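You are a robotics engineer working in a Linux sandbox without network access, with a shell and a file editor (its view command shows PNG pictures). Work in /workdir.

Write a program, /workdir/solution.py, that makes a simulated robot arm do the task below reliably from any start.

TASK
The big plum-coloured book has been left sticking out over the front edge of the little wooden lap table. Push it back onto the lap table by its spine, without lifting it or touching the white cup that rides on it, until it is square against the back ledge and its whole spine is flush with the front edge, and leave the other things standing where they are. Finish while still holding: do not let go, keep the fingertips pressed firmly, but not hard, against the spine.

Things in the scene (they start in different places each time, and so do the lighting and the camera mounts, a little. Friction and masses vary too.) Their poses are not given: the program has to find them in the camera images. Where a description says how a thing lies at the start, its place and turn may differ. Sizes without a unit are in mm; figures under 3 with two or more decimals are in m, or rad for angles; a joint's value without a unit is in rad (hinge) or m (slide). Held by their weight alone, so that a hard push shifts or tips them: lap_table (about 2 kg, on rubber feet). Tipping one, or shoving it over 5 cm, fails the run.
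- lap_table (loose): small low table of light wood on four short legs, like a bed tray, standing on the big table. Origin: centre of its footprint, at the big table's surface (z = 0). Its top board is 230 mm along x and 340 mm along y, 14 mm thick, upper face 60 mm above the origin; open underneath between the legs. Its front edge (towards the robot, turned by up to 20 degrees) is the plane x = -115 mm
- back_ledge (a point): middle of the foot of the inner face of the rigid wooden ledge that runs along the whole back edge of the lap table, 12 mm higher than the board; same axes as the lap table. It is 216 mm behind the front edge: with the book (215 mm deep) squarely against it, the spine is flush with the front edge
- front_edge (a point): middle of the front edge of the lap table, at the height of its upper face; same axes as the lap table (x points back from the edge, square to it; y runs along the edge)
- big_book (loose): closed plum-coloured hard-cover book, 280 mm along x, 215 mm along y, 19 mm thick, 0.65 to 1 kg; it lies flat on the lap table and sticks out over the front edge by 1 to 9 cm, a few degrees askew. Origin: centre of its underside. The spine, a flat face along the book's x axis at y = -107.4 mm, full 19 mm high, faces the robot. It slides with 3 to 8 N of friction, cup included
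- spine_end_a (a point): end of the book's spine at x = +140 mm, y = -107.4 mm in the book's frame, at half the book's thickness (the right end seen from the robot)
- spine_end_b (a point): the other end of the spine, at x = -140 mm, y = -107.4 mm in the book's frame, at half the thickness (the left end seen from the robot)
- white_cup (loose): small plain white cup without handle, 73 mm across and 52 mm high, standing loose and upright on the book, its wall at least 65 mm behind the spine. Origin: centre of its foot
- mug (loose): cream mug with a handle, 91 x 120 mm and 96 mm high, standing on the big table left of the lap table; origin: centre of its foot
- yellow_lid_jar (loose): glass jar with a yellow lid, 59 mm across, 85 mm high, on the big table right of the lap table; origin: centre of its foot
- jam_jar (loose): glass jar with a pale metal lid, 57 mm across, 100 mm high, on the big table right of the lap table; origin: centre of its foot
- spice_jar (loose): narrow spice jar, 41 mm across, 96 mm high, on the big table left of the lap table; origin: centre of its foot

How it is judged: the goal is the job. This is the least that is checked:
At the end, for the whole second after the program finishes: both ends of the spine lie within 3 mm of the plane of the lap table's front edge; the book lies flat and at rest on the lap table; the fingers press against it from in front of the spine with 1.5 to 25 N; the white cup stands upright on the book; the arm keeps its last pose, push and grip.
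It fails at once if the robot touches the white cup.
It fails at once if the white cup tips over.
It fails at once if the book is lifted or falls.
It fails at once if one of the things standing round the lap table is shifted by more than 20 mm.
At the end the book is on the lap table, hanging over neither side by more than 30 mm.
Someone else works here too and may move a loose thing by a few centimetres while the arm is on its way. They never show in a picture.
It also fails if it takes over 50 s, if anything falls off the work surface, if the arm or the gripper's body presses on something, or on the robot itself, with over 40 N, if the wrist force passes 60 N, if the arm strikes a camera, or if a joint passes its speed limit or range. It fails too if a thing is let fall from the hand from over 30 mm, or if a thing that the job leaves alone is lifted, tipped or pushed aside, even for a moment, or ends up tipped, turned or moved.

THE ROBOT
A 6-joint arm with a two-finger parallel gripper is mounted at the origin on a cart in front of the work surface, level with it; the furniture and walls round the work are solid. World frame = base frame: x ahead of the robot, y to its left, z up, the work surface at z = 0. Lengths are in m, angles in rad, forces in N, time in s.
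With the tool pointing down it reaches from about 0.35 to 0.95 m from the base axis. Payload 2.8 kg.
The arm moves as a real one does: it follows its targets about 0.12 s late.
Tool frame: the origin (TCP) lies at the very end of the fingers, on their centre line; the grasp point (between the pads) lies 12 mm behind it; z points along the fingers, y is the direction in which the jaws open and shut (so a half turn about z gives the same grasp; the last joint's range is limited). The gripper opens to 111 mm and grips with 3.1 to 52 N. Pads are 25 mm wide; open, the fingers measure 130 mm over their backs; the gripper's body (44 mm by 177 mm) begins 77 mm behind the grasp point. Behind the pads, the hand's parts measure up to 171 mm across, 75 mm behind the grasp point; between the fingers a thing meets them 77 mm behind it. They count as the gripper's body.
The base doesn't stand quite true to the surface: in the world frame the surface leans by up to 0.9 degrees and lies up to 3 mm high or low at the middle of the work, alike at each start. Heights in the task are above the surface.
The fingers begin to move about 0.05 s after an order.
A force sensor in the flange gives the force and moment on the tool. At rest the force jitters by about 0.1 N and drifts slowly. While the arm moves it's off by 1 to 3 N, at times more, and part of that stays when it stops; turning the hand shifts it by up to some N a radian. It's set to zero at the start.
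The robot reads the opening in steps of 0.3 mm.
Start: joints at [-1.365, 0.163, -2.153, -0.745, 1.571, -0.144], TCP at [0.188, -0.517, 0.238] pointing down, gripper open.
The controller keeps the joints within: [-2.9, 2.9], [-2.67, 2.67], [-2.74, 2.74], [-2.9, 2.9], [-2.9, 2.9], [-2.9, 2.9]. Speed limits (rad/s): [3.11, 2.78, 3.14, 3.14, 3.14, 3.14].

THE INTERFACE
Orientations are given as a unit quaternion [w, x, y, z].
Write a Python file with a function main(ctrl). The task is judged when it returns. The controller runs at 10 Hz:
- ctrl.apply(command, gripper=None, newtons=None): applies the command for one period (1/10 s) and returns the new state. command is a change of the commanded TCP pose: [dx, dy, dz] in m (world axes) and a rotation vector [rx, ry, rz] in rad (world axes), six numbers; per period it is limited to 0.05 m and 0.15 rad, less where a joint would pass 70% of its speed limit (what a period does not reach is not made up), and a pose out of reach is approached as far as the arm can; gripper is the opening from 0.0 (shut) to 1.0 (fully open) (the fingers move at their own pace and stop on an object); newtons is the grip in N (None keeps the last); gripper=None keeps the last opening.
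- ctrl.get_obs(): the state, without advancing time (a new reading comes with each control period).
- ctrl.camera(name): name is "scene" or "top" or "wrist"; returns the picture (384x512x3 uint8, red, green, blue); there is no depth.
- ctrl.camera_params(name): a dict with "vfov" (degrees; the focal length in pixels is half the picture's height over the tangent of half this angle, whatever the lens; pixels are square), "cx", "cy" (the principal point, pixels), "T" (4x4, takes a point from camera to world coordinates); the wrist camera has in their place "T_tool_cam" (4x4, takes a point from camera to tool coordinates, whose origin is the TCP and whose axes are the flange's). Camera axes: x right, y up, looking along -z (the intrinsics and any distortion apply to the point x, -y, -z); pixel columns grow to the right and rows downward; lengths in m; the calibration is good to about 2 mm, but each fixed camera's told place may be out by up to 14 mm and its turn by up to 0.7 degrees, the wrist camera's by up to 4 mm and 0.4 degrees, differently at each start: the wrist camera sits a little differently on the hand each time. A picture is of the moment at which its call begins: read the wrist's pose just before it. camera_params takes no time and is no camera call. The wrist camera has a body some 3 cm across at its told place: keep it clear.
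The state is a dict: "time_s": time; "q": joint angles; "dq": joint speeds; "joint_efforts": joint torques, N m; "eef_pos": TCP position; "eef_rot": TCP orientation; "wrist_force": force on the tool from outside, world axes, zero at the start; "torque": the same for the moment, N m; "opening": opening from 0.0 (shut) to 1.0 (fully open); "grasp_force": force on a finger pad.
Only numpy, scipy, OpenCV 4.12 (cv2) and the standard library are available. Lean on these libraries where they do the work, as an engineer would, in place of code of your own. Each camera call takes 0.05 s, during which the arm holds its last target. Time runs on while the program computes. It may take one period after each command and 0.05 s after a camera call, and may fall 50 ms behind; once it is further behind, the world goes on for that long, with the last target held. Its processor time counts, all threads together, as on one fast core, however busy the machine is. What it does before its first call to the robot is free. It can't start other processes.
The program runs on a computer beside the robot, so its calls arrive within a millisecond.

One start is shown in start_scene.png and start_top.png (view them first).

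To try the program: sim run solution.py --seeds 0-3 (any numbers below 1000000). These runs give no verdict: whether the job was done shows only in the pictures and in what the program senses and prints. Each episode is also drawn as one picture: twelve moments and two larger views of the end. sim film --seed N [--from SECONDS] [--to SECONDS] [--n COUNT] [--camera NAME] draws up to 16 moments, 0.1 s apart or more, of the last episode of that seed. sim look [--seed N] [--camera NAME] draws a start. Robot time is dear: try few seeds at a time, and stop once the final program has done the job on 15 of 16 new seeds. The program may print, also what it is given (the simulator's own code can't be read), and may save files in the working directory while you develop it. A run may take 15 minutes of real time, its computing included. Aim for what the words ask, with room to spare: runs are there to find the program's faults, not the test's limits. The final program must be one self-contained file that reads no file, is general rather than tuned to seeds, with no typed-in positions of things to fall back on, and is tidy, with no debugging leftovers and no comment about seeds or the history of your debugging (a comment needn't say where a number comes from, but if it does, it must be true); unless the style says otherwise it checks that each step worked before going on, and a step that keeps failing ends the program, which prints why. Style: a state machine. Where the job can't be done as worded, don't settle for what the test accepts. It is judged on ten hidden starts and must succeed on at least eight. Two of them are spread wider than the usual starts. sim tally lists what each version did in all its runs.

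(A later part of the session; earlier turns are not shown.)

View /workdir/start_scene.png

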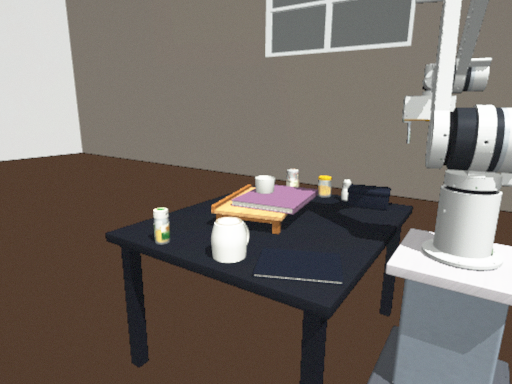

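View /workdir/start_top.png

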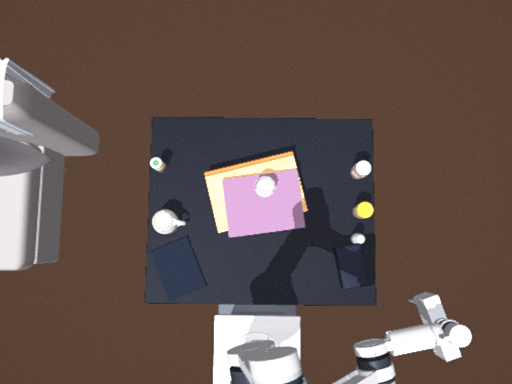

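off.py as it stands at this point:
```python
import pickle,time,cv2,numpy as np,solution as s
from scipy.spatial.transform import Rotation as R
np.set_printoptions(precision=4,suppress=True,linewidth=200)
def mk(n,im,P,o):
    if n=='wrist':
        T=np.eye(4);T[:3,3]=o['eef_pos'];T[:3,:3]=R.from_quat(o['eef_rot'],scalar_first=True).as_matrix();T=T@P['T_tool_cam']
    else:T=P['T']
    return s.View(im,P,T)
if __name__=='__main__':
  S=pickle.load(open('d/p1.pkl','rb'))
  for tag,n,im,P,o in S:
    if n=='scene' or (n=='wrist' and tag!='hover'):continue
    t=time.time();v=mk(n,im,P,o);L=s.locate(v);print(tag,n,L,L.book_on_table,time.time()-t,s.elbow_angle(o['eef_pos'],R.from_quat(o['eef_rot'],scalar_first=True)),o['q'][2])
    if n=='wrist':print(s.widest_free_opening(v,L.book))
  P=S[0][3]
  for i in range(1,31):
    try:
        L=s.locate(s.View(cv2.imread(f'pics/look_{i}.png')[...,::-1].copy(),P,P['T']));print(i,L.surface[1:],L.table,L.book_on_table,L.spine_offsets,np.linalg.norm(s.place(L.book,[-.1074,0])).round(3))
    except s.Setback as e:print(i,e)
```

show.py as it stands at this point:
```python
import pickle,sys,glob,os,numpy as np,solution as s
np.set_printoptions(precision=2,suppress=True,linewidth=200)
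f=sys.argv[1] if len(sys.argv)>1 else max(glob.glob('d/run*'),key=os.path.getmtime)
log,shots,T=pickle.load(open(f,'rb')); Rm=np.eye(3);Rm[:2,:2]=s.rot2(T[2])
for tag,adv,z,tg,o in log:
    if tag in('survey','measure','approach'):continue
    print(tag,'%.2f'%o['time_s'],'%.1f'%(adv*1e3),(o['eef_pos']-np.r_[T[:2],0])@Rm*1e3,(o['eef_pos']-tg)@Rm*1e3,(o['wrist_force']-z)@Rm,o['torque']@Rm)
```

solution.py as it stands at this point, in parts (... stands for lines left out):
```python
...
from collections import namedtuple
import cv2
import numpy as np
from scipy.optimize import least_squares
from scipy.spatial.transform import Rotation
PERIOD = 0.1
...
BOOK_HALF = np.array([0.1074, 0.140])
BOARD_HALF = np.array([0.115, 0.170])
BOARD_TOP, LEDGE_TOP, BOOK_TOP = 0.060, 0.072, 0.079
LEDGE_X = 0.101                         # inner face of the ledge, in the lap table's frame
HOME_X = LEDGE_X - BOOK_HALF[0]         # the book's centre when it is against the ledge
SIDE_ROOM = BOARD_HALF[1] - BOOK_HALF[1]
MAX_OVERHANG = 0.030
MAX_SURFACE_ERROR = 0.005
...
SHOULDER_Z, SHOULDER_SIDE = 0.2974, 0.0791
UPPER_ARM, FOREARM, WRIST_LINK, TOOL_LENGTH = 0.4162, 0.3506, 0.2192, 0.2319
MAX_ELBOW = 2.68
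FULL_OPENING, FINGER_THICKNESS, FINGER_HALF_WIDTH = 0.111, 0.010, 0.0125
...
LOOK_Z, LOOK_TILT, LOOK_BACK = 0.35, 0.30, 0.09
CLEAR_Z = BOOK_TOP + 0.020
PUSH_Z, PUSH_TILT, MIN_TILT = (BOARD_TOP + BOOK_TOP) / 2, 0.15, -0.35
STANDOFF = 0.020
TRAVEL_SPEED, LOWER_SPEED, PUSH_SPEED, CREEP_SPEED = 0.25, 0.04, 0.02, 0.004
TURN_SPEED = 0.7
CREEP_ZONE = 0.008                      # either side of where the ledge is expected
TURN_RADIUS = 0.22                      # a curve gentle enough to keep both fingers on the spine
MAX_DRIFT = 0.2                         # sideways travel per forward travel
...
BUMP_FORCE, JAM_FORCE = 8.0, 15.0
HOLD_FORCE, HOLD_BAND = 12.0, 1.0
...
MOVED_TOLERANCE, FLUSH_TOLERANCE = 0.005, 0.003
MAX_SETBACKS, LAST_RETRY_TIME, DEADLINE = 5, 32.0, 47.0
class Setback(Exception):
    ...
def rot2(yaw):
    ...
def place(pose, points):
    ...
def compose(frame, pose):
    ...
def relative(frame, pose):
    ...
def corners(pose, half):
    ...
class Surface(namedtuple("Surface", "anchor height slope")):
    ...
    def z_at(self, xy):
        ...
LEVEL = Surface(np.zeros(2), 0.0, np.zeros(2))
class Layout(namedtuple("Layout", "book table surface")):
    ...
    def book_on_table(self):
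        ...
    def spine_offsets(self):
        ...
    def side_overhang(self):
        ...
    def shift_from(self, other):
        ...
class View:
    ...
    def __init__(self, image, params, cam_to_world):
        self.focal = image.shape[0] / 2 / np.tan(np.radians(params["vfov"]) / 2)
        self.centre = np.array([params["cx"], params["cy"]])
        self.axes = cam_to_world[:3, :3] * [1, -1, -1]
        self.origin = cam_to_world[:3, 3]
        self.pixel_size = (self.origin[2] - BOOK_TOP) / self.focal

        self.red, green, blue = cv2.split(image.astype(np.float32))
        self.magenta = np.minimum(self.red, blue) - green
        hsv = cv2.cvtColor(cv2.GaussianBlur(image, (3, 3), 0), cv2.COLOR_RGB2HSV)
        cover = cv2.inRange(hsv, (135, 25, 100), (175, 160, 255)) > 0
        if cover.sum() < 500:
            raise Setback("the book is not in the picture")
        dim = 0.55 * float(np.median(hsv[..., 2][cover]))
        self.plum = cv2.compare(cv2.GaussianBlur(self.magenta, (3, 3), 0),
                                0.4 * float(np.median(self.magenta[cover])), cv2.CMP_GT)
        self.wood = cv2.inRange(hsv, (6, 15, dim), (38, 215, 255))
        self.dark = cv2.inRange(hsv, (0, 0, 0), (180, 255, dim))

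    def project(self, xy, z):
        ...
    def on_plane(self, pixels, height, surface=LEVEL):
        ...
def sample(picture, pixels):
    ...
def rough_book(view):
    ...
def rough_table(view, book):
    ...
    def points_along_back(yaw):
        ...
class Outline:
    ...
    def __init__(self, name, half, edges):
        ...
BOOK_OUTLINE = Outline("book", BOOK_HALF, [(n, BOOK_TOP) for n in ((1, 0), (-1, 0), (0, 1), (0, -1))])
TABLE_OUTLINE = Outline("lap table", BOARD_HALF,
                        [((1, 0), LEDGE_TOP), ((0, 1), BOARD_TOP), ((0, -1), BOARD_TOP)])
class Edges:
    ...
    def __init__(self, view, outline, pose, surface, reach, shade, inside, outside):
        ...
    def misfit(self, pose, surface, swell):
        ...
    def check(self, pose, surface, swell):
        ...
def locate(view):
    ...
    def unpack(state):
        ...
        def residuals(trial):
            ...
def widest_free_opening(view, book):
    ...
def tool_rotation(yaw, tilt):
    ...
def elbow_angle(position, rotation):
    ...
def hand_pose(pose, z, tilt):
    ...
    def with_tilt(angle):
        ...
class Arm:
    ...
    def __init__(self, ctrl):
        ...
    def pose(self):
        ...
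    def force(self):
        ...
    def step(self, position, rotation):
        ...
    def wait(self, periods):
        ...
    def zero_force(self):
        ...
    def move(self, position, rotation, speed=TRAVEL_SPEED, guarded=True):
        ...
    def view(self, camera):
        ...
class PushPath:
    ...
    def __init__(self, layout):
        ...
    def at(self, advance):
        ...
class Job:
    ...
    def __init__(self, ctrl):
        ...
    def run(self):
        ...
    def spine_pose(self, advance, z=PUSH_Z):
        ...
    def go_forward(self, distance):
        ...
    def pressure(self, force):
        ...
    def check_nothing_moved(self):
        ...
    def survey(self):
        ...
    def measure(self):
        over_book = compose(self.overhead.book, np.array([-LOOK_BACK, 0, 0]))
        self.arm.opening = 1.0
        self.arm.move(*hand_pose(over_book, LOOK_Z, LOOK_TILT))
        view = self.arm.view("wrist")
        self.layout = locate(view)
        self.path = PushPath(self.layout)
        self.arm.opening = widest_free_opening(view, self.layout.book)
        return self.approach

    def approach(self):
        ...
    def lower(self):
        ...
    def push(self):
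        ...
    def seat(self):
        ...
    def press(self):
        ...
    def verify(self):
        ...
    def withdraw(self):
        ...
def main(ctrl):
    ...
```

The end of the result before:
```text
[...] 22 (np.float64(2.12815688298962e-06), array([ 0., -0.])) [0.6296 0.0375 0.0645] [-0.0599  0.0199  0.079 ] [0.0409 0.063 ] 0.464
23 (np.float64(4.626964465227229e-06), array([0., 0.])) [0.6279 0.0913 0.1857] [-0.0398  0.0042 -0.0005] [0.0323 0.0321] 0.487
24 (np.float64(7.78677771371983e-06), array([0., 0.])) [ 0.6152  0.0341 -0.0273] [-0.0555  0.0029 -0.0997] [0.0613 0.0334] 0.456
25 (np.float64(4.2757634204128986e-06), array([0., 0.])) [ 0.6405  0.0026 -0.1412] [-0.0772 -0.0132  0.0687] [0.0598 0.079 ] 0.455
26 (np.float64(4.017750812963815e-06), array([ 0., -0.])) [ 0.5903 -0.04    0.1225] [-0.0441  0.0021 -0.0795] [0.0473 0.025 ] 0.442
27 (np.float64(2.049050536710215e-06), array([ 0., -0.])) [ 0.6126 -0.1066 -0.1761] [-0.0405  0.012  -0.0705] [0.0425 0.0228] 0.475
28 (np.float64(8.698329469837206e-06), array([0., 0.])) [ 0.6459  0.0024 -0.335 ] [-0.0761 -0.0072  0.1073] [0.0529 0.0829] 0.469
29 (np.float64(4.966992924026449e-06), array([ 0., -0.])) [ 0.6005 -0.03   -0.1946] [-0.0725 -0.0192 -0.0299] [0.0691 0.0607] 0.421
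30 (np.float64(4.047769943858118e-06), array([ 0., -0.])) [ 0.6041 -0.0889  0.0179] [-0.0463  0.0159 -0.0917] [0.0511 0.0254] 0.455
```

```bash
cd /workdir; python3 - <<'E'
s=open('solution.py').read()
s=s.replace('''        self.wood = cv2.inRange(hsv, (6, 15, dim), (38, 215, 255))
        self.dark = cv2.inRange(hsv, (0, 0, 0), (180, 255, dim))
''','''        # The ledge's unlit inner face must not count as a gap in the wood.
        bridge = np.ones((int(0.008 / self.pixel_size) * 2 + 1,) * 2, np.uint8)
        self.wood = cv2.morphologyEx(cv2.inRange(hsv, (6, 15, dim), (38, 215, 255)), cv2.MORPH_CLOSE, bridge)
        self.dark = cv2.inRange(hsv, (0, 0, 0), (180, 255, dim)) & ~self.wood
''')
s=s.replace('''        self.path = PushPath(self.layout)
''','''        if np.abs(self.layout.spine_offsets - self.overhead.spine_offsets).max() > CREEP_ZONE:
            raise Setback("the two cameras disagree on how far the book sticks out")
        self.path = PushPath(self.layout)
''')
open('solution.py','w').write(s)
E
python3 off.py | cut -c1-200 | sed -n '3p;7,16p'; cat solution.py dev_tail.py > dev.py; sim run dev.py --seeds 2; python3 show.py | grep -v lower
```

```text
hover wrist Layout(book=array([ 0.5744,  0.0874, -0.3863]), table=array([ 0.6228,  0.0642, -0.2794]), surface=Surface(anchor=array([0.5749, 0.0868]), height=np.float64(0.0016686555269630028), slope=ar
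1 (np.float64(1.0234302174663926e-05), array([ 0., -0.])) [ 0.6663 -0.0187  0.3031] [-0.0663 -0.0021 -0.0223] [0.0618 0.0555] 0.505
2 (np.float64(4.55353166588443e-06), array([0., 0.])) [ 0.6388  0.0694 -0.2883] [-0.0535  0.008  -0.104 ] [0.0599 0.0308] 0.508
3 (np.float64(4.3659247456574274e-06), array([0., 0.])) [0.6187 0.0195 0.0424] [-0.0741 -0.0025 -0.0848] [0.0779 0.0542] 0.438
4 (np.float64(8.291490467306062e-06), array([ 0., -0.])) [ 0.6613 -0.0518 -0.297 ] [-0.0542 -0.005  -0.0795] [0.0573 0.0351] 0.508
5 (np.float64(2.223404262363871e-06), array([0., 0.])) [ 0.6606 -0.0155 -0.1632] [-0.0754 -0.0044 -0.108 ] [0.0823 0.0521] 0.482
6 (np.float64(3.408407069209612e-06), array([ 0., -0.])) [ 0.6789 -0.0696  0.0094] [-0.0649 -0.0031 -0.0119] [0.059  0.0556] 0.512
7 (np.float64(9.44646854017869e-06), array([ 0., -0.])) [ 0.6279 -0.0512 -0.1001] [-0.0394  0.0032  0.0354] [0.0267 0.0366] 0.483
8 (np.float64(4.411624172618427e-06), array([ 0., -0.])) [ 0.6214 -0.0492  0.0731] [-0.0601 -0.0149 -0.103 ] [0.0663 0.0375] 0.46
9 (np.float64(4.174885863388531e-06), array([ 0., -0.])) [ 0.6408 -0.0819 -0.3413] [-0.0774 -0.0127  0.0099] [0.0684 0.0712] 0.463
10 (np.float64(2.5743850403674147e-06), array([0., 0.])) [ 0.6349  0.0694 -0.2497] [-0.0568 -0.0146  0.0824] [0.0373 0.0604] 0.478
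seed 2: ran (44.6 s)
  peaks (forces smoothed over 0.04 s; joint_speed as a share of its limit): {'wrist_N': 17.63, 'joint_speed': 0.3}
  printed:
    meas [ 0.6224  0.064  -0.2792] [-0.0528  0.009  -0.1066] (np.float64(0.0017605297148040135), array([ 0.0045, -0.0082])) top [-0.0535  0.008  -0.104 ] len 0.0464 open 1.0
    verify: the spine's ends stick out by [-3.7 -3.1] mm
    meas [ 0.6223  0.0635 -0.28  ] [-0.006   0.01   -0.0001] (np.float64(0.00216183353375538), array([ 0.0138, -0.0102])) top [-0.0048  0.0092  0.0018] len 0.001 open 1.0
    verify: the spine's ends stick out by [-3.5 -3.1] mm
    meas [ 0.6223  0.0635 -0.2801] [-0.006   0.01    0.0002] (np.float64(0.0021843285450679913), array([ 0.014 , -0.0108])) top [-0.0047  0.0093  0.0026] len 0.001 open 1.0
    verify: the spine's ends stick out by [-3.6 -3.1] mm
    giving up: no tries or no time left, the job is not confirmed done
    t 42.2 adv-len 0.0046 F [-12.9956   0.3897   9.1174] [-13.1585   0.3612   8.9078] M [0.1541 2.2292 0.0678] q3min -2.602686365208244
seed 2 drawn, picture: /workdir/pics/film_4_2.png
1 run
push 9.95 -18.0 [-191.64   21.85   69.16] [ 0.33 -0.17  0.65] [-0.27  0.35 -0.55] [-0.01  0.12 -0.01]
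push 10.05 -16.0 [-189.54   22.23   69.88] [0.42 0.21 1.37] [ 0.21  0.36 -0.05] [ 0.01  0.11 -0.01]
push 10.15 -14.0 [-187.01   22.23   70.2 ] [0.96 0.2  1.69] [ 0.12  0.09 -0.76] [ 0.01  0.09 -0.01]
push 10.25 -12.0 [-185.74   21.71   68.96] [ 0.22 -0.32  0.45] [ 0.16 -0.33 -0.85] [ 0.01  0.1  -0.01]
push 10.35 -10.0 [-184.2    21.41   68.16] [-0.23 -0.62 -0.35] [-0.22  0.41 -0.74] [ 0.    0.1  -0.02]
push 10.45 -8.0 [-182.54   21.21   67.52] [-0.57 -0.82 -0.99] [-0.    0.46 -0.76] [-0.    0.1  -0.01]
push 10.55 -6.0 [-180.5    21.17   67.7 ] [-0.54 -0.86 -0.81] [ 0.    0.54 -0.71] [ 0.    0.1  -0.01]
push 10.65 -4.0 [-178.15   21.29   68.5 ] [-0.19 -0.74 -0.01] [ 0.42  0.8  -0.69] [ 0.    0.1  -0.01]
push 10.75 -2.0 [-175.93   21.35   69.01] [ 0.04 -0.69  0.5 ] [ 0.36  0.5  -1.07] [ 0.    0.1  -0.01]
push 10.85 0.0 [-173.99   21.54   69.1 ] [-0.03 -0.49  0.59] [ 0.04 -0.19 -0.61] [ 0.01  0.1  -0.01]
push 10.95 2.0 [-172.02   21.5    69.13] [-0.05 -0.54  0.62] [ 0.37  0.2  -0.62] [ 0.02  0.1  -0.01]
push 11.05 4.0 [-170.07   20.79   69.31] [ 0.01 -0.17  0.8 ] [ 0.09  0.83 -0.43] [ 0.01  0.11 -0.01]
push 11.15 6.0 [-168.33   19.84   69.41] [-0.15 -0.03  0.9 ] [-3.77  1.26  0.19] [-0.    0.8  -0.25]
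push 11.25 8.0 [-166.58   18.54   69.5 ] [-0.31 -0.24  0.99] [-4.19  0.35 -0.8 ] [-0.06  0.8  -0.25]
push 11.35 10.0 [-164.45   17.52   69.76] [-0.1  -0.19  1.25] [-2.74  0.07 -2.79] [ 0.06  0.71 -0.19]
push 11.45 12.0 [-162.24   16.51   70.11] [ 0.18 -0.11  1.6 ] [-2.54 -0.07 -3.21] [ 0.1   0.67 -0.18]
push 11.55 14.0 [-160.05   15.5    70.46] [ 0.43 -0.04  1.94] [-2.53  0.42 -2.8 ] [ 0.09  0.67 -0.18]
push 11.65 16.0 [-157.97   14.47   70.73] [0.56 0.02 2.22] [-2.29 -0.16 -2.97] [ 0.1   0.67 -0.17]
push 11.75 18.0 [-155.86   13.44   70.99] [0.71 0.08 2.48] [-1.78  0.69 -2.43] [ 0.09  0.67 -0.17]
push 11.85 20.0 [-153.97   12.27   70.62] [ 0.63 -0.    2.11] [-3.5   0.46  1.22] [-0.12  0.82 -0.26]
push 11.95 22.0 [-152.12   11.11   70.19] [ 0.5  -0.08  1.68] [-5.12  0.59  5.68] [-0.35  0.94 -0.34]
push 12.05 24.0 [-150.27   10.     69.89] [ 0.37 -0.1   1.38] [-5.05  0.38  4.93] [-0.37  0.96 -0.35]
push 12.15 26.0 [-148.29    9.11   69.84] [ 0.35 -0.21  1.33] [-5.76  0.75  4.98] [-0.41  1.   -0.31]
push 12.25 28.0 [-146.4     8.91   69.7 ] [ 0.23 -0.41  1.19] [-6.12  0.01  5.75] [-0.33  1.11 -0.2 ]
push 12.35 30.0 [-144.48    9.     69.58] [ 0.16 -0.32  1.07] [-5.77 -0.02  5.93] [-0.21  1.09 -0.12]
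push 12.45 32.0 [-142.57    9.09   69.44] [ 0.07 -0.24  0.93] [-6.58  0.13  6.15] [-0.16  1.13 -0.09]
push 12.55 34.0 [-140.66    9.15   69.3 ] [-0.02 -0.18  0.79] [-6.53 -0.22  5.91] [-0.06  1.12 -0.05]
push 12.65 36.0 [-138.71    9.17   69.18] [-0.07 -0.15  0.67] [-6.97 -0.07  6.67] [-0.04  1.14 -0.03]
push 12.75 38.0 [-136.77    9.18   69.05] [-0.13 -0.15  0.54] [-6.61  0.74  6.5 ] [-0.01  1.14 -0.02]
push 12.85 40.0 [-134.81    9.18   68.96] [-0.17 -0.15  0.45] [-7.21  0.5   7.06] [-0.    1.13 -0.01]
seat 12.95 40.4 [-132.97    9.18   68.92] [-0.34 -0.15  0.41] [-5.83  0.28  6.14] [0.02 1.08 0.01]
seat 13.05 40.8 [-132.13    9.17   68.92] [ 0.1  -0.16  0.41] [-6.45  1.07  6.23] [0.03 1.12 0.01]
seat 13.15 41.2 [-131.75    9.17   68.86] [ 0.09 -0.17  0.35] [-6.59  0.61  6.46] [0.01 1.14 0.01]
seat 13.25 41.6 [-131.35    9.17   68.87] [ 0.09 -0.17  0.36] [-7.31  0.61  7.13] [ 0.01  1.14 -0.  ]
seat 13.35 42.0 [-130.95    9.17   68.86] [ 0.09 -0.16  0.35] [-7.01  0.25  6.34] [0.02 1.14 0.  ]
seat 13.45 42.4 [-130.56    9.15   68.83] [ 0.07 -0.18  0.31] [-7.16  0.12  6.24] [0.03 1.12 0.01]
seat 13.55 42.8 [-130.16    9.15   68.82] [ 0.07 -0.19  0.31] [-7.01  0.41  6.18] [0.04 1.13 0.01]
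seat 13.65 43.2 [-129.76    9.14   68.81] [ 0.07 -0.2   0.3 ] [-6.64  0.89  6.57] [0.04 1.13 0.01]
seat 13.75 43.6 [-129.38    9.13   68.79] [ 0.06 -0.2   0.28] [-6.49  0.97  5.91] [0.06 1.1  0.02]
seat 13.85 44.0 [-128.97    9.12   68.79] [ 0.07 -0.21  0.28] [-6.41  0.27  6.08] [0.06 1.13 0.03]
seat 13.95 44.4 [-128.58    9.12   68.78] [ 0.06 -0.22  0.27] [-6.51  0.74  5.89] [0.06 1.13 0.02]
seat 14.05 44.8 [-128.16    9.11   68.78] [ 0.07 -0.23  0.27] [-6.26  0.99  6.31] [0.07 1.13 0.02]
seat 14.15 45.2 [-127.76    9.1    68.78] [ 0.07 -0.24  0.26] [-6.46  0.96  6.06] [0.05 1.13 0.03]
seat 14.25 45.6 [-127.37    9.09   68.77] [ 0.07 -0.25  0.26] [-6.24  0.97  6.1 ] [0.05 1.13 0.02]
seat 14.35 46.0 [-126.96    9.09   68.77] [ 0.07 -0.24  0.26] [-6.66  0.8   6.01] [0.07 1.12 0.02]
seat 14.45 46.4 [-126.61    9.12   68.74] [ 0.03 -0.22  0.22] [-6.52  0.68  6.27] [-0.02  1.13 -0.01]
seat 14.55 46.8 [-126.2     9.13   68.75] [ 0.03 -0.2   0.23] [-6.86  0.64  6.12] [-0.02  1.13 -0.  ]
seat 14.65 47.2 [-125.8     9.14   68.74] [ 0.04 -0.2   0.23] [-6.34  0.59  6.69] [-0.01  1.14 -0.  ]
seat 14.75 47.6 [-125.39    9.15   68.75] [ 0.04 -0.18  0.24] [-6.18  0.54  6.41] [-0.    1.14 -0.01]
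seat 14.85 48.0 [-125.      9.16   68.75] [ 0.04 -0.18  0.24] [-6.93  0.49  6.36] [-0.    1.13 -0.01]
seat 14.95 48.4 [-124.59    9.15   68.75] [ 0.04 -0.19  0.24] [-6.89  0.8   6.56] [ 0.    1.15 -0.  ]
seat 15.05 48.8 [-124.19    9.15   68.76] [ 0.05 -0.19  0.25] [-6.9   0.97  6.72] [-0.01  1.14 -0.01]
seat 15.15 49.2 [-123.79    9.15   68.76] [ 0.05 -0.19  0.24] [-7.5   0.76  7.08] [-0.    1.14 -0.02]
seat 15.25 49.6 [-123.41    9.16   68.73] [ 0.02 -0.18  0.22] [-6.9   0.73  5.99] [ 0.01  1.13 -0.  ]
seat 15.35 50.0 [-123.01    9.18   68.74] [ 0.03 -0.16  0.22] [-7.25  0.85  5.85] [0.01 1.12 0.  ]
seat 15.45 50.4 [-122.61    9.16   68.73] [ 0.02 -0.18  0.22] [-6.53  0.63  6.83] [-0.    1.13 -0.  ]
seat 15.55 50.8 [-122.2     9.15   68.74] [ 0.04 -0.19  0.23] [-6.81  0.97  6.8 ] [-0.01  1.13 -0.  ]
seat 15.65 51.2 [-121.82    9.16   68.74] [ 0.02 -0.18  0.22] [-6.95  1.01  6.43] [-0.    1.12 -0.01]
seat 15.75 51.6 [-121.4     9.15   68.75] [ 0.04 -0.19  0.23] [-7.29  0.62  6.36] [ 0.01  1.13 -0.01]
seat 15.85 52.0 [-121.14    9.17   68.7 ] [-0.1  -0.17  0.19] [-10.2    0.16   9.06] [-0.12  1.6  -0.03]
press 15.95 52.0 [-121.03    9.19   68.65] [-0.4  -0.15  0.14] [-12.55  -0.39  11.33] [-0.23  2.01 -0.06]
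press 16.05 52.0 [-121.01    9.19   68.63] [-0.38 -0.16  0.11] [-13.03  -0.34  11.97] [-0.25  2.06 -0.07]
verify 16.20 52.0 [-121.03    9.19   68.61] [-0.4  -0.16  0.09] [-13.23  -0.19  12.32] [-0.26  2.07 -0.07]
verify 16.30 52.0 [-121.02    9.18   68.62] [-0.38 -0.17  0.11] [-12.97  -0.42  12.31] [-0.26  2.07 -0.07]
verify 16.40 52.0 [-121.02    9.19   68.62] [-0.38 -0.16  0.11] [-12.86  -0.19  12.  ] [-0.26  2.07 -0.07]
verify 16.50 52.0 [-121.02    9.18   68.62] [-0.39 -0.16  0.11] [-12.69  -0.43  12.05] [-0.26  2.07 -0.07]
verify 16.60 52.0 [-121.01    9.19   68.62] [-0.38 -0.16  0.11] [-13.04  -0.42  12.2 ] [-0.26  2.07 -0.08]
withdraw 16.70 52.0 [-121.02    9.19   68.63] [-0.38 -0.15  0.11] [-12.97  -0.04  12.33] [-0.26  2.07 -0.07]
withdraw 16.80 52.0 [-122.14    8.69   68.29] [ 3.68 -0.65 -0.22] [ 0.4   1.25 -0.7 ] [0.04 0.05 0.  ]
withdraw 16.90 52.0 [-128.94    6.88   68.81] [ 6.51 -2.45  0.3 ] [ 0.33 -0.25  1.04] [-0.03  0.11 -0.01]
withdraw 17.00 52.0 [-136.5     6.99   68.55] [ 4.13 -2.33  0.04] [ 0.49  0.07 -1.28] [-0.01  0.14 -0.01]
withdraw 17.10 52.0 [-138.93    7.84   68.68] [ 1.71 -1.49  0.17] [ 0.36  0.92 -0.65] [-0.01  0.1  -0.01]
withdraw 17.20 52.0 [-139.5     8.45   68.87] [ 1.13 -0.88  0.35] [ 0.43  0.45 -0.82] [-0.    0.1  -0.01]
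withdraw 17.30 52.0 [-140.07    8.66   68.78] [ 0.56 -0.66  0.26] [ 0.32  0.48 -0.97] [-0.    0.11 -0.  ]
withdraw 17.40 52.0 [-140.92    8.54   70.7 ] [-0.28 -0.79 -2.56] [ 0.22  0.61 -1.74] [ 0.    0.1  -0.01]
withdraw 17.50 52.0 [-141.9     8.26   79.61] [-1.26 -1.07 -6.16] [ 0.64  0.38 -2.14] [-0.    0.11 -0.01]
withdraw 17.60 52.0 [-141.16    8.56   97.08] [-0.52 -0.76 -6.39] [ 1.26  0.58 -0.15] [-0.01  0.09 -0.01]
withdraw 17.70 52.0 [-141.68    8.38  117.51] [-1.04 -0.95 -6.25] [ 0.73  0.17 -1.56] [0.01 0.08 0.  ]
withdraw 17.80 52.0 [-143.78    7.6   137.3 ] [-3.15 -1.73 -6.74] [-0.01 -0.25 -0.67] [-0.01  0.12 -0.01]
withdraw 17.90 52.0 [-143.38    7.79  156.51] [-2.74 -1.54 -5.22] [-0.19  0.   -0.24] [-0.    0.1  -0.01]
withdraw 18.00 52.0 [-142.79    8.05  171.2 ] [-2.15 -1.28 -3.05] [ 0.39  0.3  -0.19] [ 0.    0.09 -0.  ]
withdraw 18.10 52.0 [-142.53    8.15  178.42] [-1.89 -1.17 -0.58] [-0.1   0.88 -0.47] [-0.01  0.1  -0.01]
withdraw 18.20 52.0 [-142.18    8.3   178.94] [-1.54 -1.03 -0.06] [ 0.14  0.76 -0.3 ] [-0.01  0.11 -0.  ]
withdraw 18.30 52.0 [-141.6     8.53  179.12] [-0.97 -0.8   0.12] [-0.01  1.   -0.3 ] [-0.01  0.1  -0.01]
withdraw 18.40 52.0 [-141.09    8.68  179.41] [-0.46 -0.64  0.41] [-0.    0.93 -0.73] [-0.    0.1  -0.01]
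withdraw 18.50 52.0 [-140.75    8.66  179.58] [-0.12 -0.67  0.58] [-0.46  1.12 -0.79] [-0.01  0.09 -0.01]
push 25.15 -18.0 [-145.38    9.81   69.39] [ 0.38 -0.18  0.67] [-0.15  0.38 -0.92] [-0.01  0.12 -0.  ]
push 25.25 -16.0 [-143.3    10.3    70.26] [0.46 0.31 1.54] [-0.38  0.26 -1.22] [-0.01  0.11 -0.01]
push 25.35 -14.0 [-140.55   10.31   70.99] [1.21 0.31 2.28] [-0.69 -0.02 -0.78] [-0.01  0.1  -0.01]
push 25.45 -12.0 [-139.14    9.87   70.02] [ 0.62 -0.13  1.3 ] [-0.79  0.38 -0.9 ] [-0.02  0.1  -0.02]
push 25.55 -10.0 [-137.49    9.64   69.48] [ 0.27 -0.35  0.77] [-0.66  0.02 -0.12] [-0.02  0.1  -0.01]
push 25.65 -8.0 [-135.73    9.51   69.1 ] [ 0.03 -0.49  0.39] [-0.47  0.46 -0.31] [-0.01  0.1  -0.02]
push 25.75 -6.0 [-133.88    9.39   68.84] [-0.12 -0.6   0.13] [-0.46  0.23 -0.04] [-0.01  0.1  -0.01]
seat 25.85 -5.6 [-132.13    9.32   68.7 ] [-0.37 -0.67 -0.02] [-0.23  0.47 -0.26] [-0.01  0.09 -0.02]
seat 25.95 -5.2 [-131.38    9.26   68.63] [-0.02 -0.73 -0.09] [-0.02  0.68 -0.61] [-0.02  0.11 -0.01]
seat 26.05 -4.8 [-131.14    9.43   68.51] [-0.18 -0.56 -0.2 ] [0.22 0.76 0.01] [-0.    0.11 -0.  ]
seat 26.15 -4.4 [-130.79    9.44   68.47] [-0.23 -0.55 -0.24] [ 0.03  0.41 -0.54] [-0.01  0.11 -0.01]
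seat 26.25 -4.0 [-130.4     9.43   68.44] [-0.24 -0.56 -0.27] [-0.32  0.01 -0.35] [-0.01  0.1  -0.02]
seat 26.35 -3.6 [-129.99    9.41   68.42] [-0.23 -0.58 -0.29] [-0.25  0.1  -0.51] [-0.01  0.1  -0.01]
seat 26.45 -3.2 [-129.59    9.39   68.42] [-0.24 -0.6  -0.3 ] [-0.41 -0.11 -0.73] [-0.01  0.1  -0.01]
seat 26.55 -2.8 [-129.19    9.39   68.4 ] [-0.23 -0.6  -0.31] [-0.37 -0.43 -1.2 ] [-0.02  0.1  -0.02]
seat 26.65 -2.4 [-128.62    9.62   68.91] [-0.06 -0.37  0.2 ] [-0.45 -0.27 -0.49] [-0.01  0.1  -0.02]
seat 26.75 -2.0 [-128.03    9.69   69.37] [ 0.13 -0.3   0.65] [-0.26 -0.38 -0.29] [-0.    0.1  -0.01]
seat 26.85 -1.6 [-127.59    9.7    69.45] [ 0.17 -0.3   0.74] [-0.02 -0.14 -0.06] [-0.02  0.1  -0.01]
seat 26.95 -1.2 [-127.2     9.68   69.44] [ 0.16 -0.31  0.72] [-0.63 -0.01 -0.34] [-0.01  0.1  -0.02]
seat 27.05 -0.8 [-126.8     9.67   69.43] [ 0.16 -0.33  0.72] [-0.4   0.04 -0.53] [-0.    0.1  -0.02]
seat 27.15 -0.4 [-126.38    9.65   69.44] [ 0.18 -0.34  0.73] [-0.38  0.01 -0.93] [-0.01  0.1  -0.01]
seat 27.25 0.0 [-125.99    9.65   69.43] [ 0.17 -0.34  0.72] [-0.23  0.24 -0.39] [-0.    0.1  -0.01]
seat 27.35 0.4 [-125.59    9.64   69.44] [ 0.17 -0.35  0.73] [-0.54  0.28 -1.03] [-0.01  0.1  -0.01]
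seat 27.45 0.8 [-125.19    9.63   69.43] [ 0.17 -0.36  0.72] [-0.54  0.15 -0.5 ] [-0.01  0.1  -0.01]
seat 27.55 1.2 [-124.78    9.62   69.44] [ 0.18 -0.37  0.73] [-0.59 -0.05 -0.24] [-0.01  0.1  -0.01]
seat 27.65 1.6 [-124.37    9.6    69.44] [ 0.19 -0.38  0.72] [-0.51  0.23 -0.19] [-0.01  0.1  -0.01]
seat 27.75 2.0 [-123.96    9.6    69.45] [ 0.2  -0.38  0.73] [-0.34  0.75 -0.37] [-0.02  0.1  -0.01]
seat 27.85 2.4 [-123.57    9.58   69.43] [ 0.19 -0.41  0.72] [-0.42  0.12 -0.25] [-0.01  0.1  -0.01]
seat 27.95 2.8 [-123.17    9.58   69.44] [ 0.19 -0.41  0.73] [-0.66  0.53 -0.28] [-0.01  0.1  -0.02]
seat 28.05 3.2 [-122.74    9.57   69.45] [ 0.22 -0.42  0.74] [-0.67  0.44 -1.05] [-0.01  0.1  -0.01]
seat 28.15 3.6 [-122.36    9.57   69.44] [ 0.2  -0.42  0.73] [-0.14  0.75 -0.63] [-0.02  0.1  -0.01]
seat 28.25 4.0 [-121.95    9.55   69.45] [ 0.21 -0.44  0.73] [-0.02  0.07 -0.64] [-0.01  0.1  -0.01]
seat 28.35 4.4 [-121.63    9.58   69.42] [ 0.13 -0.4   0.7 ] [-1.02  0.06  0.03] [-0.05  0.26  0.03]
seat 28.45 4.8 [-121.43    9.62   69.32] [-0.07 -0.36  0.61] [-3.51  0.1   1.1 ] [-0.07  0.65  0.08]
seat 28.55 5.2 [-121.27    9.64   69.24] [-0.31 -0.34  0.53] [-6.61 -0.77  3.6 ] [-0.12  1.22  0.11]
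seat 28.65 5.6 [-121.13    9.68   69.16] [-0.57 -0.31  0.44] [-9.12 -1.94  6.2 ] [-0.36  1.72  0.08]
press 28.75 5.6 [-121.03    9.7    69.1 ] [-0.87 -0.29  0.39] [-11.85  -2.25   8.56] [-0.46  2.1   0.06]
press 28.85 5.6 [-121.02    9.7    69.08] [-0.86 -0.29  0.37] [-12.03  -2.53   9.36] [-0.49  2.16  0.05]
verify 29.00 5.6 [-121.01    9.71   69.09] [-0.85 -0.28  0.38] [-12.19  -2.89   9.11] [-0.49  2.16  0.05]
verify 29.10 5.6 [-121.02    9.7    69.08] [-0.86 -0.29  0.36] [-12.02  -2.48   9.35] [-0.49  2.16  0.05]
verify 29.20 5.6 [-121.02    9.7    69.07] [-0.86 -0.29  0.36] [-12.27  -2.61   9.5 ] [-0.48  2.16  0.05]
verify 29.30 5.6 [-121.02    9.7    69.07] [-0.86 -0.29  0.36] [-12.14  -2.95   9.32] [-0.48  2.16  0.05]
verify 29.40 5.6 [-121.02    9.7    69.07] [-0.86 -0.28  0.35] [-12.24  -2.38   9.33] [-0.48  2.16  0.05]
withdraw 29.50 5.6 [-121.02    9.69   69.07] [-0.86 -0.3   0.36] [-12.14  -2.44   9.25] [-0.49  2.16  0.05]
withdraw 29.60 5.6 [-121.88    9.32   69.02] [ 3.47 -0.67  0.31] [ 0.67  0.26 -0.2 ] [ 0.    0.04 -0.01]
withdraw 29.70 5.6 [-128.33    7.65   69.65] [ 6.64 -2.34  0.94] [ 0.38  0.76 -0.47] [-0.03  0.1  -0.01]
withdraw 29.80 5.6 [-135.82    7.82   69.43] [ 4.34 -2.18  0.72] [-0.28  0.01 -0.51] [-0.02  0.14 -0.01]
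withdraw 29.90 5.6 [-138.28    8.86   69.59] [ 1.88 -1.13  0.88] [-0.3   0.27 -0.91] [ 0.01  0.11 -0.01]
withdraw 30.00 5.6 [-138.75    9.31   69.82] [ 1.41 -0.68  1.11] [-0.17  0.04 -0.21] [-0.01  0.1  -0.01]
withdraw 30.10 5.6 [-139.29    9.49   69.79] [ 0.87 -0.5   1.08] [ 0.24  0.27 -1.42] [-0.01  0.13 -0.01]
withdraw 30.20 5.6 [-139.78    9.49   72.48] [ 0.38 -0.5  -0.97] [ 0.12  0.57 -1.27] [-0.    0.11 -0.01]
withdraw 30.30 5.6 [-140.75    9.19   81.44] [-0.59 -0.8  -4.5 ] [ 0.06  0.88 -1.83] [-0.01  0.12 -0.01]
withdraw 30.40 5.6 [-140.13    9.47   98.72] [ 0.03 -0.52 -4.88] [ 0.56  0.26 -1.54] [ 0.    0.09 -0.01]
withdraw 30.50 5.6 [-140.73    9.25  119.07] [-0.57 -0.74 -4.78] [-0.01  0.51 -1.03] [ 0.    0.08 -0.02]
withdraw 30.60 5.6 [-142.89    8.46  138.85] [-2.73 -1.53 -5.26] [-0.03  0.74 -1.72] [-0.01  0.13 -0.01]
withdraw 30.70 5.6 [-142.53    8.64  158.03] [-2.37 -1.35 -3.74] [-1.01 -0.21 -0.4 ] [-0.01  0.1  -0.  ]
withdraw 30.80 5.6 [-141.99    8.86  172.68] [-1.83 -1.13 -1.58] [ 0.22  0.05 -0.18] [-0.01  0.1  -0.01]
withdraw 30.90 5.6 [-141.71    8.99  179.88] [-1.55 -1.    0.88] [-0.07 -0.11  0.32] [-0.02  0.1  -0.02]
withdraw 31.00 5.6 [-141.42    9.11  180.2 ] [-1.26 -0.88  1.2 ] [ 0.12  0.22 -0.56] [-0.01  0.09 -0.01]
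withdraw 31.10 5.6 [-140.85    9.34  180.38] [-0.69 -0.65  1.38] [ 0.    0.39 -0.69] [-0.    0.1  -0.01]
withdraw 31.20 5.6 [-140.3     9.36  180.67] [-0.15 -0.63  1.67] [-0.07  0.2  -0.89] [-0.    0.1  -0.01]
withdraw 31.30 5.6 [-140.12    9.42  180.3 ] [ 0.04 -0.57  1.3 ] [ 0.21  0.08 -0.56] [-0.    0.1  -0.01]
push 37.95 -18.0 [-145.37    9.82   69.4 ] [ 0.36 -0.19  0.67] [-0.56 -0.39  0.06] [-0.02  0.12 -0.01]
push 38.05 -16.0 [-143.26   10.3    70.28] [0.48 0.28 1.55] [ 0.12 -0.11 -0.54] [-0.    0.11 -0.01]
push 38.15 -14.0 [-140.51   10.31   71.01] [1.22 0.3  2.29] [-0.04 -0.14 -0.24] [-0.    0.09 -0.02]
push 38.25 -12.0 [-139.13    9.89   70.03] [ 0.61 -0.13  1.31] [-0.65 -0.31  0.28] [-0.01  0.11 -0.02]
push 38.35 -10.0 [-137.47    9.65   69.48] [ 0.26 -0.36  0.76] [-0.4  -0.07 -0.24] [-0.01  0.1  -0.02]
push 38.45 -8.0 [-135.71    9.52   69.11] [ 0.03 -0.49  0.38] [-0.15 -0.37 -0.37] [-0.02  0.1  -0.01]
push 38.55 -6.0 [-133.85    9.42   68.86] [-0.11 -0.59  0.14] [-0.26  0.11 -0.47] [-0.01  0.1  -0.02]
seat 38.65 -5.6 [-132.09    9.35   68.73] [-0.36 -0.66  0.  ] [-0.25  0.44 -0.7 ] [-0.01  0.09 -0.02]
seat 38.75 -5.2 [-131.36    9.28   68.63] [-0.02 -0.73 -0.1 ] [-0.24  0.04 -0.51] [-0.02  0.1  -0.02]
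seat 38.85 -4.8 [-131.13    9.44   68.51] [-0.19 -0.57 -0.21] [-0.29  0.16 -0.52] [-0.02  0.1  -0.02]
seat 38.95 -4.4 [-130.77    9.45   68.47] [-0.23 -0.56 -0.25] [-0.01  0.01 -0.57] [-0.01  0.1  -0.01]
seat 39.05 -4.0 [-130.37    9.45   68.45] [-0.24 -0.56 -0.27] [-0.01  0.02 -0.51] [-0.01  0.1  -0.01]
seat 39.15 -3.6 [-129.97    9.44   68.44] [-0.24 -0.57 -0.28] [-0.23  0.43 -0.59] [-0.01  0.1  -0.02]
seat 39.25 -3.2 [-129.56    9.43   68.44] [-0.22 -0.58 -0.29] [-0.3  -0.27 -0.41] [-0.01  0.1  -0.02]
seat 39.35 -2.8 [-129.18    9.43   68.42] [-0.24 -0.58 -0.3 ] [ 0.01 -0.49 -0.54] [-0.01  0.1  -0.01]
seat 39.45 -2.4 [-128.6     9.64   68.9 ] [-0.07 -0.37  0.18] [ 0.12 -0.54 -0.54] [ 0.    0.1  -0.02]
seat 39.55 -2.0 [-127.99    9.71   69.38] [ 0.14 -0.3   0.66] [ 0.17 -0.31 -0.98] [ 0.01  0.1  -0.01]
seat 39.65 -1.6 [-127.56    9.72   69.46] [ 0.17 -0.29  0.73] [-0.11 -0.39 -0.51] [-0.    0.1  -0.01]
seat 39.75 -1.2 [-127.16    9.7    69.46] [ 0.18 -0.31  0.73] [ 0.29 -0.24 -0.65] [-0.01  0.1  -0.02]
seat 39.85 -0.8 [-126.78    9.68   69.44] [ 0.16 -0.34  0.71] [-0.28 -0.14 -0.98] [-0.    0.09 -0.02]
seat 39.95 -0.4 [-126.37    9.67   69.44] [ 0.16 -0.34  0.72] [-0.25 -0.02 -0.71] [-0.01  0.1  -0.02]
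seat 40.05 0.0 [-125.96    9.66   69.44] [ 0.17 -0.35  0.72] [-0.79 -0.62 -0.66] [-0.    0.1  -0.01]
seat 40.15 0.4 [-125.55    9.66   69.43] [ 0.18 -0.35  0.71] [-0.1  -0.72 -0.68] [-0.01  0.1  -0.02]
seat 40.25 0.8 [-125.16    9.65   69.44] [ 0.18 -0.37  0.72] [ 0.23 -0.58 -0.46] [-0.01  0.1  -0.  ]
seat 40.35 1.2 [-124.76    9.67   69.44] [ 0.17 -0.36  0.71] [-0.07 -0.7  -0.54] [-0.    0.1  -0.01]
seat 40.45 1.6 [-124.35    9.66   69.44] [ 0.18 -0.38  0.72] [ 0.1  -0.17 -0.61] [-0.   0.1 -0. ]
seat 40.55 2.0 [-123.95    9.65   69.44] [ 0.18 -0.38  0.72] [-0.35 -0.12 -0.67] [-0.01  0.09 -0.01]
seat 40.65 2.4 [-123.55    9.65   69.45] [ 0.18 -0.39  0.73] [-0.48 -0.16 -0.74] [-0.01  0.09 -0.03]
seat 40.75 2.8 [-123.14    9.62   69.45] [ 0.2  -0.41  0.72] [-0.64 -0.41 -0.64] [-0.01  0.1  -0.02]
seat 40.85 3.2 [-122.73    9.63   69.45] [ 0.21 -0.41  0.73] [-0.54 -0.04 -0.95] [-0.01  0.1  -0.02]
seat 40.95 3.6 [-122.33    9.61   69.45] [ 0.2  -0.43  0.73] [-0.31  0.17 -0.84] [-0.01  0.1  -0.02]
seat 41.05 4.0 [-121.93    9.61   69.45] [ 0.2  -0.43  0.73] [-0.29  0.02 -0.99] [-0.    0.1  -0.01]
seat 41.15 4.4 [-121.6     9.6    69.41] [ 0.13 -0.44  0.69] [-1.21 -0.39 -0.67] [0.02 0.3  0.05]
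seat 41.25 4.8 [-121.42    9.68   69.33] [-0.08 -0.35  0.61] [-3.35 -1.05  1.05] [-0.1   0.65  0.08]
seat 41.35 5.2 [-121.25    9.68   69.24] [-0.31 -0.35  0.52] [-6.53 -1.66  3.26] [-0.21  1.22  0.11]
seat 41.45 5.6 [-121.12    9.72   69.16] [-0.59 -0.32  0.44] [-9.79 -2.61  6.19] [-0.35  1.75  0.09]
press 41.55 5.6 [-121.02    9.74   69.1 ] [-0.88 -0.29  0.37] [-11.65  -3.35   8.52] [-0.44  2.13  0.08]
press 41.65 5.6 [-120.99    9.73   69.09] [-0.86 -0.31  0.36] [-12.78  -3.2    8.73] [-0.45  2.18  0.07]
verify 41.80 5.6 [-120.99    9.74   69.09] [-0.86 -0.29  0.37] [-12.64  -3.13   8.71] [-0.47  2.2   0.07]
verify 41.90 5.6 [-120.99    9.73   69.08] [-0.85 -0.31  0.35] [-12.73  -3.19   8.88] [-0.47  2.2   0.07]
verify 42.00 5.6 [-121.      9.74   69.08] [-0.87 -0.29  0.35] [-12.76  -3.22   9.03] [-0.46  2.19  0.07]
verify 42.10 5.6 [-121.      9.74   69.07] [-0.87 -0.29  0.35] [-12.91  -3.13   8.97] [-0.46  2.19  0.06]
verify 42.20 5.6 [-121.      9.74   69.08] [-0.86 -0.29  0.35] [-12.55  -3.15   8.93] [-0.46  2.19  0.07]
after 42.30 5.6 [-121.      9.73   69.08] [-0.86 -0.3   0.36] [-12.6   -3.22   9.12] [-0.46  2.19  0.07]
after 42.40 5.6 [-121.      9.74   69.08] [-0.86 -0.3   0.36] [-12.76  -3.13   9.09] [-0.46  2.19  0.06]
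after 42.50 5.6 [-120.99    9.74   69.08] [-0.86 -0.3   0.36] [-12.63  -3.03   9.09] [-0.47  2.19  0.07]
after 42.60 5.6 [-120.99    9.74   69.08] [-0.86 -0.3   0.36] [-12.59  -3.17   8.79] [-0.47  2.2   0.07]
after 42.70 5.6 [-120.99    9.74   69.09] [-0.85 -0.3   0.36] [-12.87  -3.67   8.66] [-0.47  2.19  0.06]
after 42.80 5.6 [-121.01    9.74   69.08] [-0.87 -0.29  0.35] [-12.7   -2.76   8.99] [-0.47  2.19  0.06]
after 42.90 5.6 [-121.      9.73   69.07] [-0.86 -0.3   0.35] [-12.57  -3.16   8.67] [-0.47  2.19  0.06]
after 43.00 5.6 [-121.      9.75   69.08] [-0.87 -0.29  0.36] [-12.64  -3.47   9.06] [-0.47  2.19  0.07]
after 43.10 5.6 [-121.      9.73   69.08] [-0.87 -0.31  0.35] [-12.69  -3.12   9.08] [-0.47  2.19  0.07]
after 43.20 5.6 [-120.99    9.73   69.08] [-0.85 -0.3   0.36] [-12.75  -3.29   8.91] [-0.47  2.18  0.07]
```

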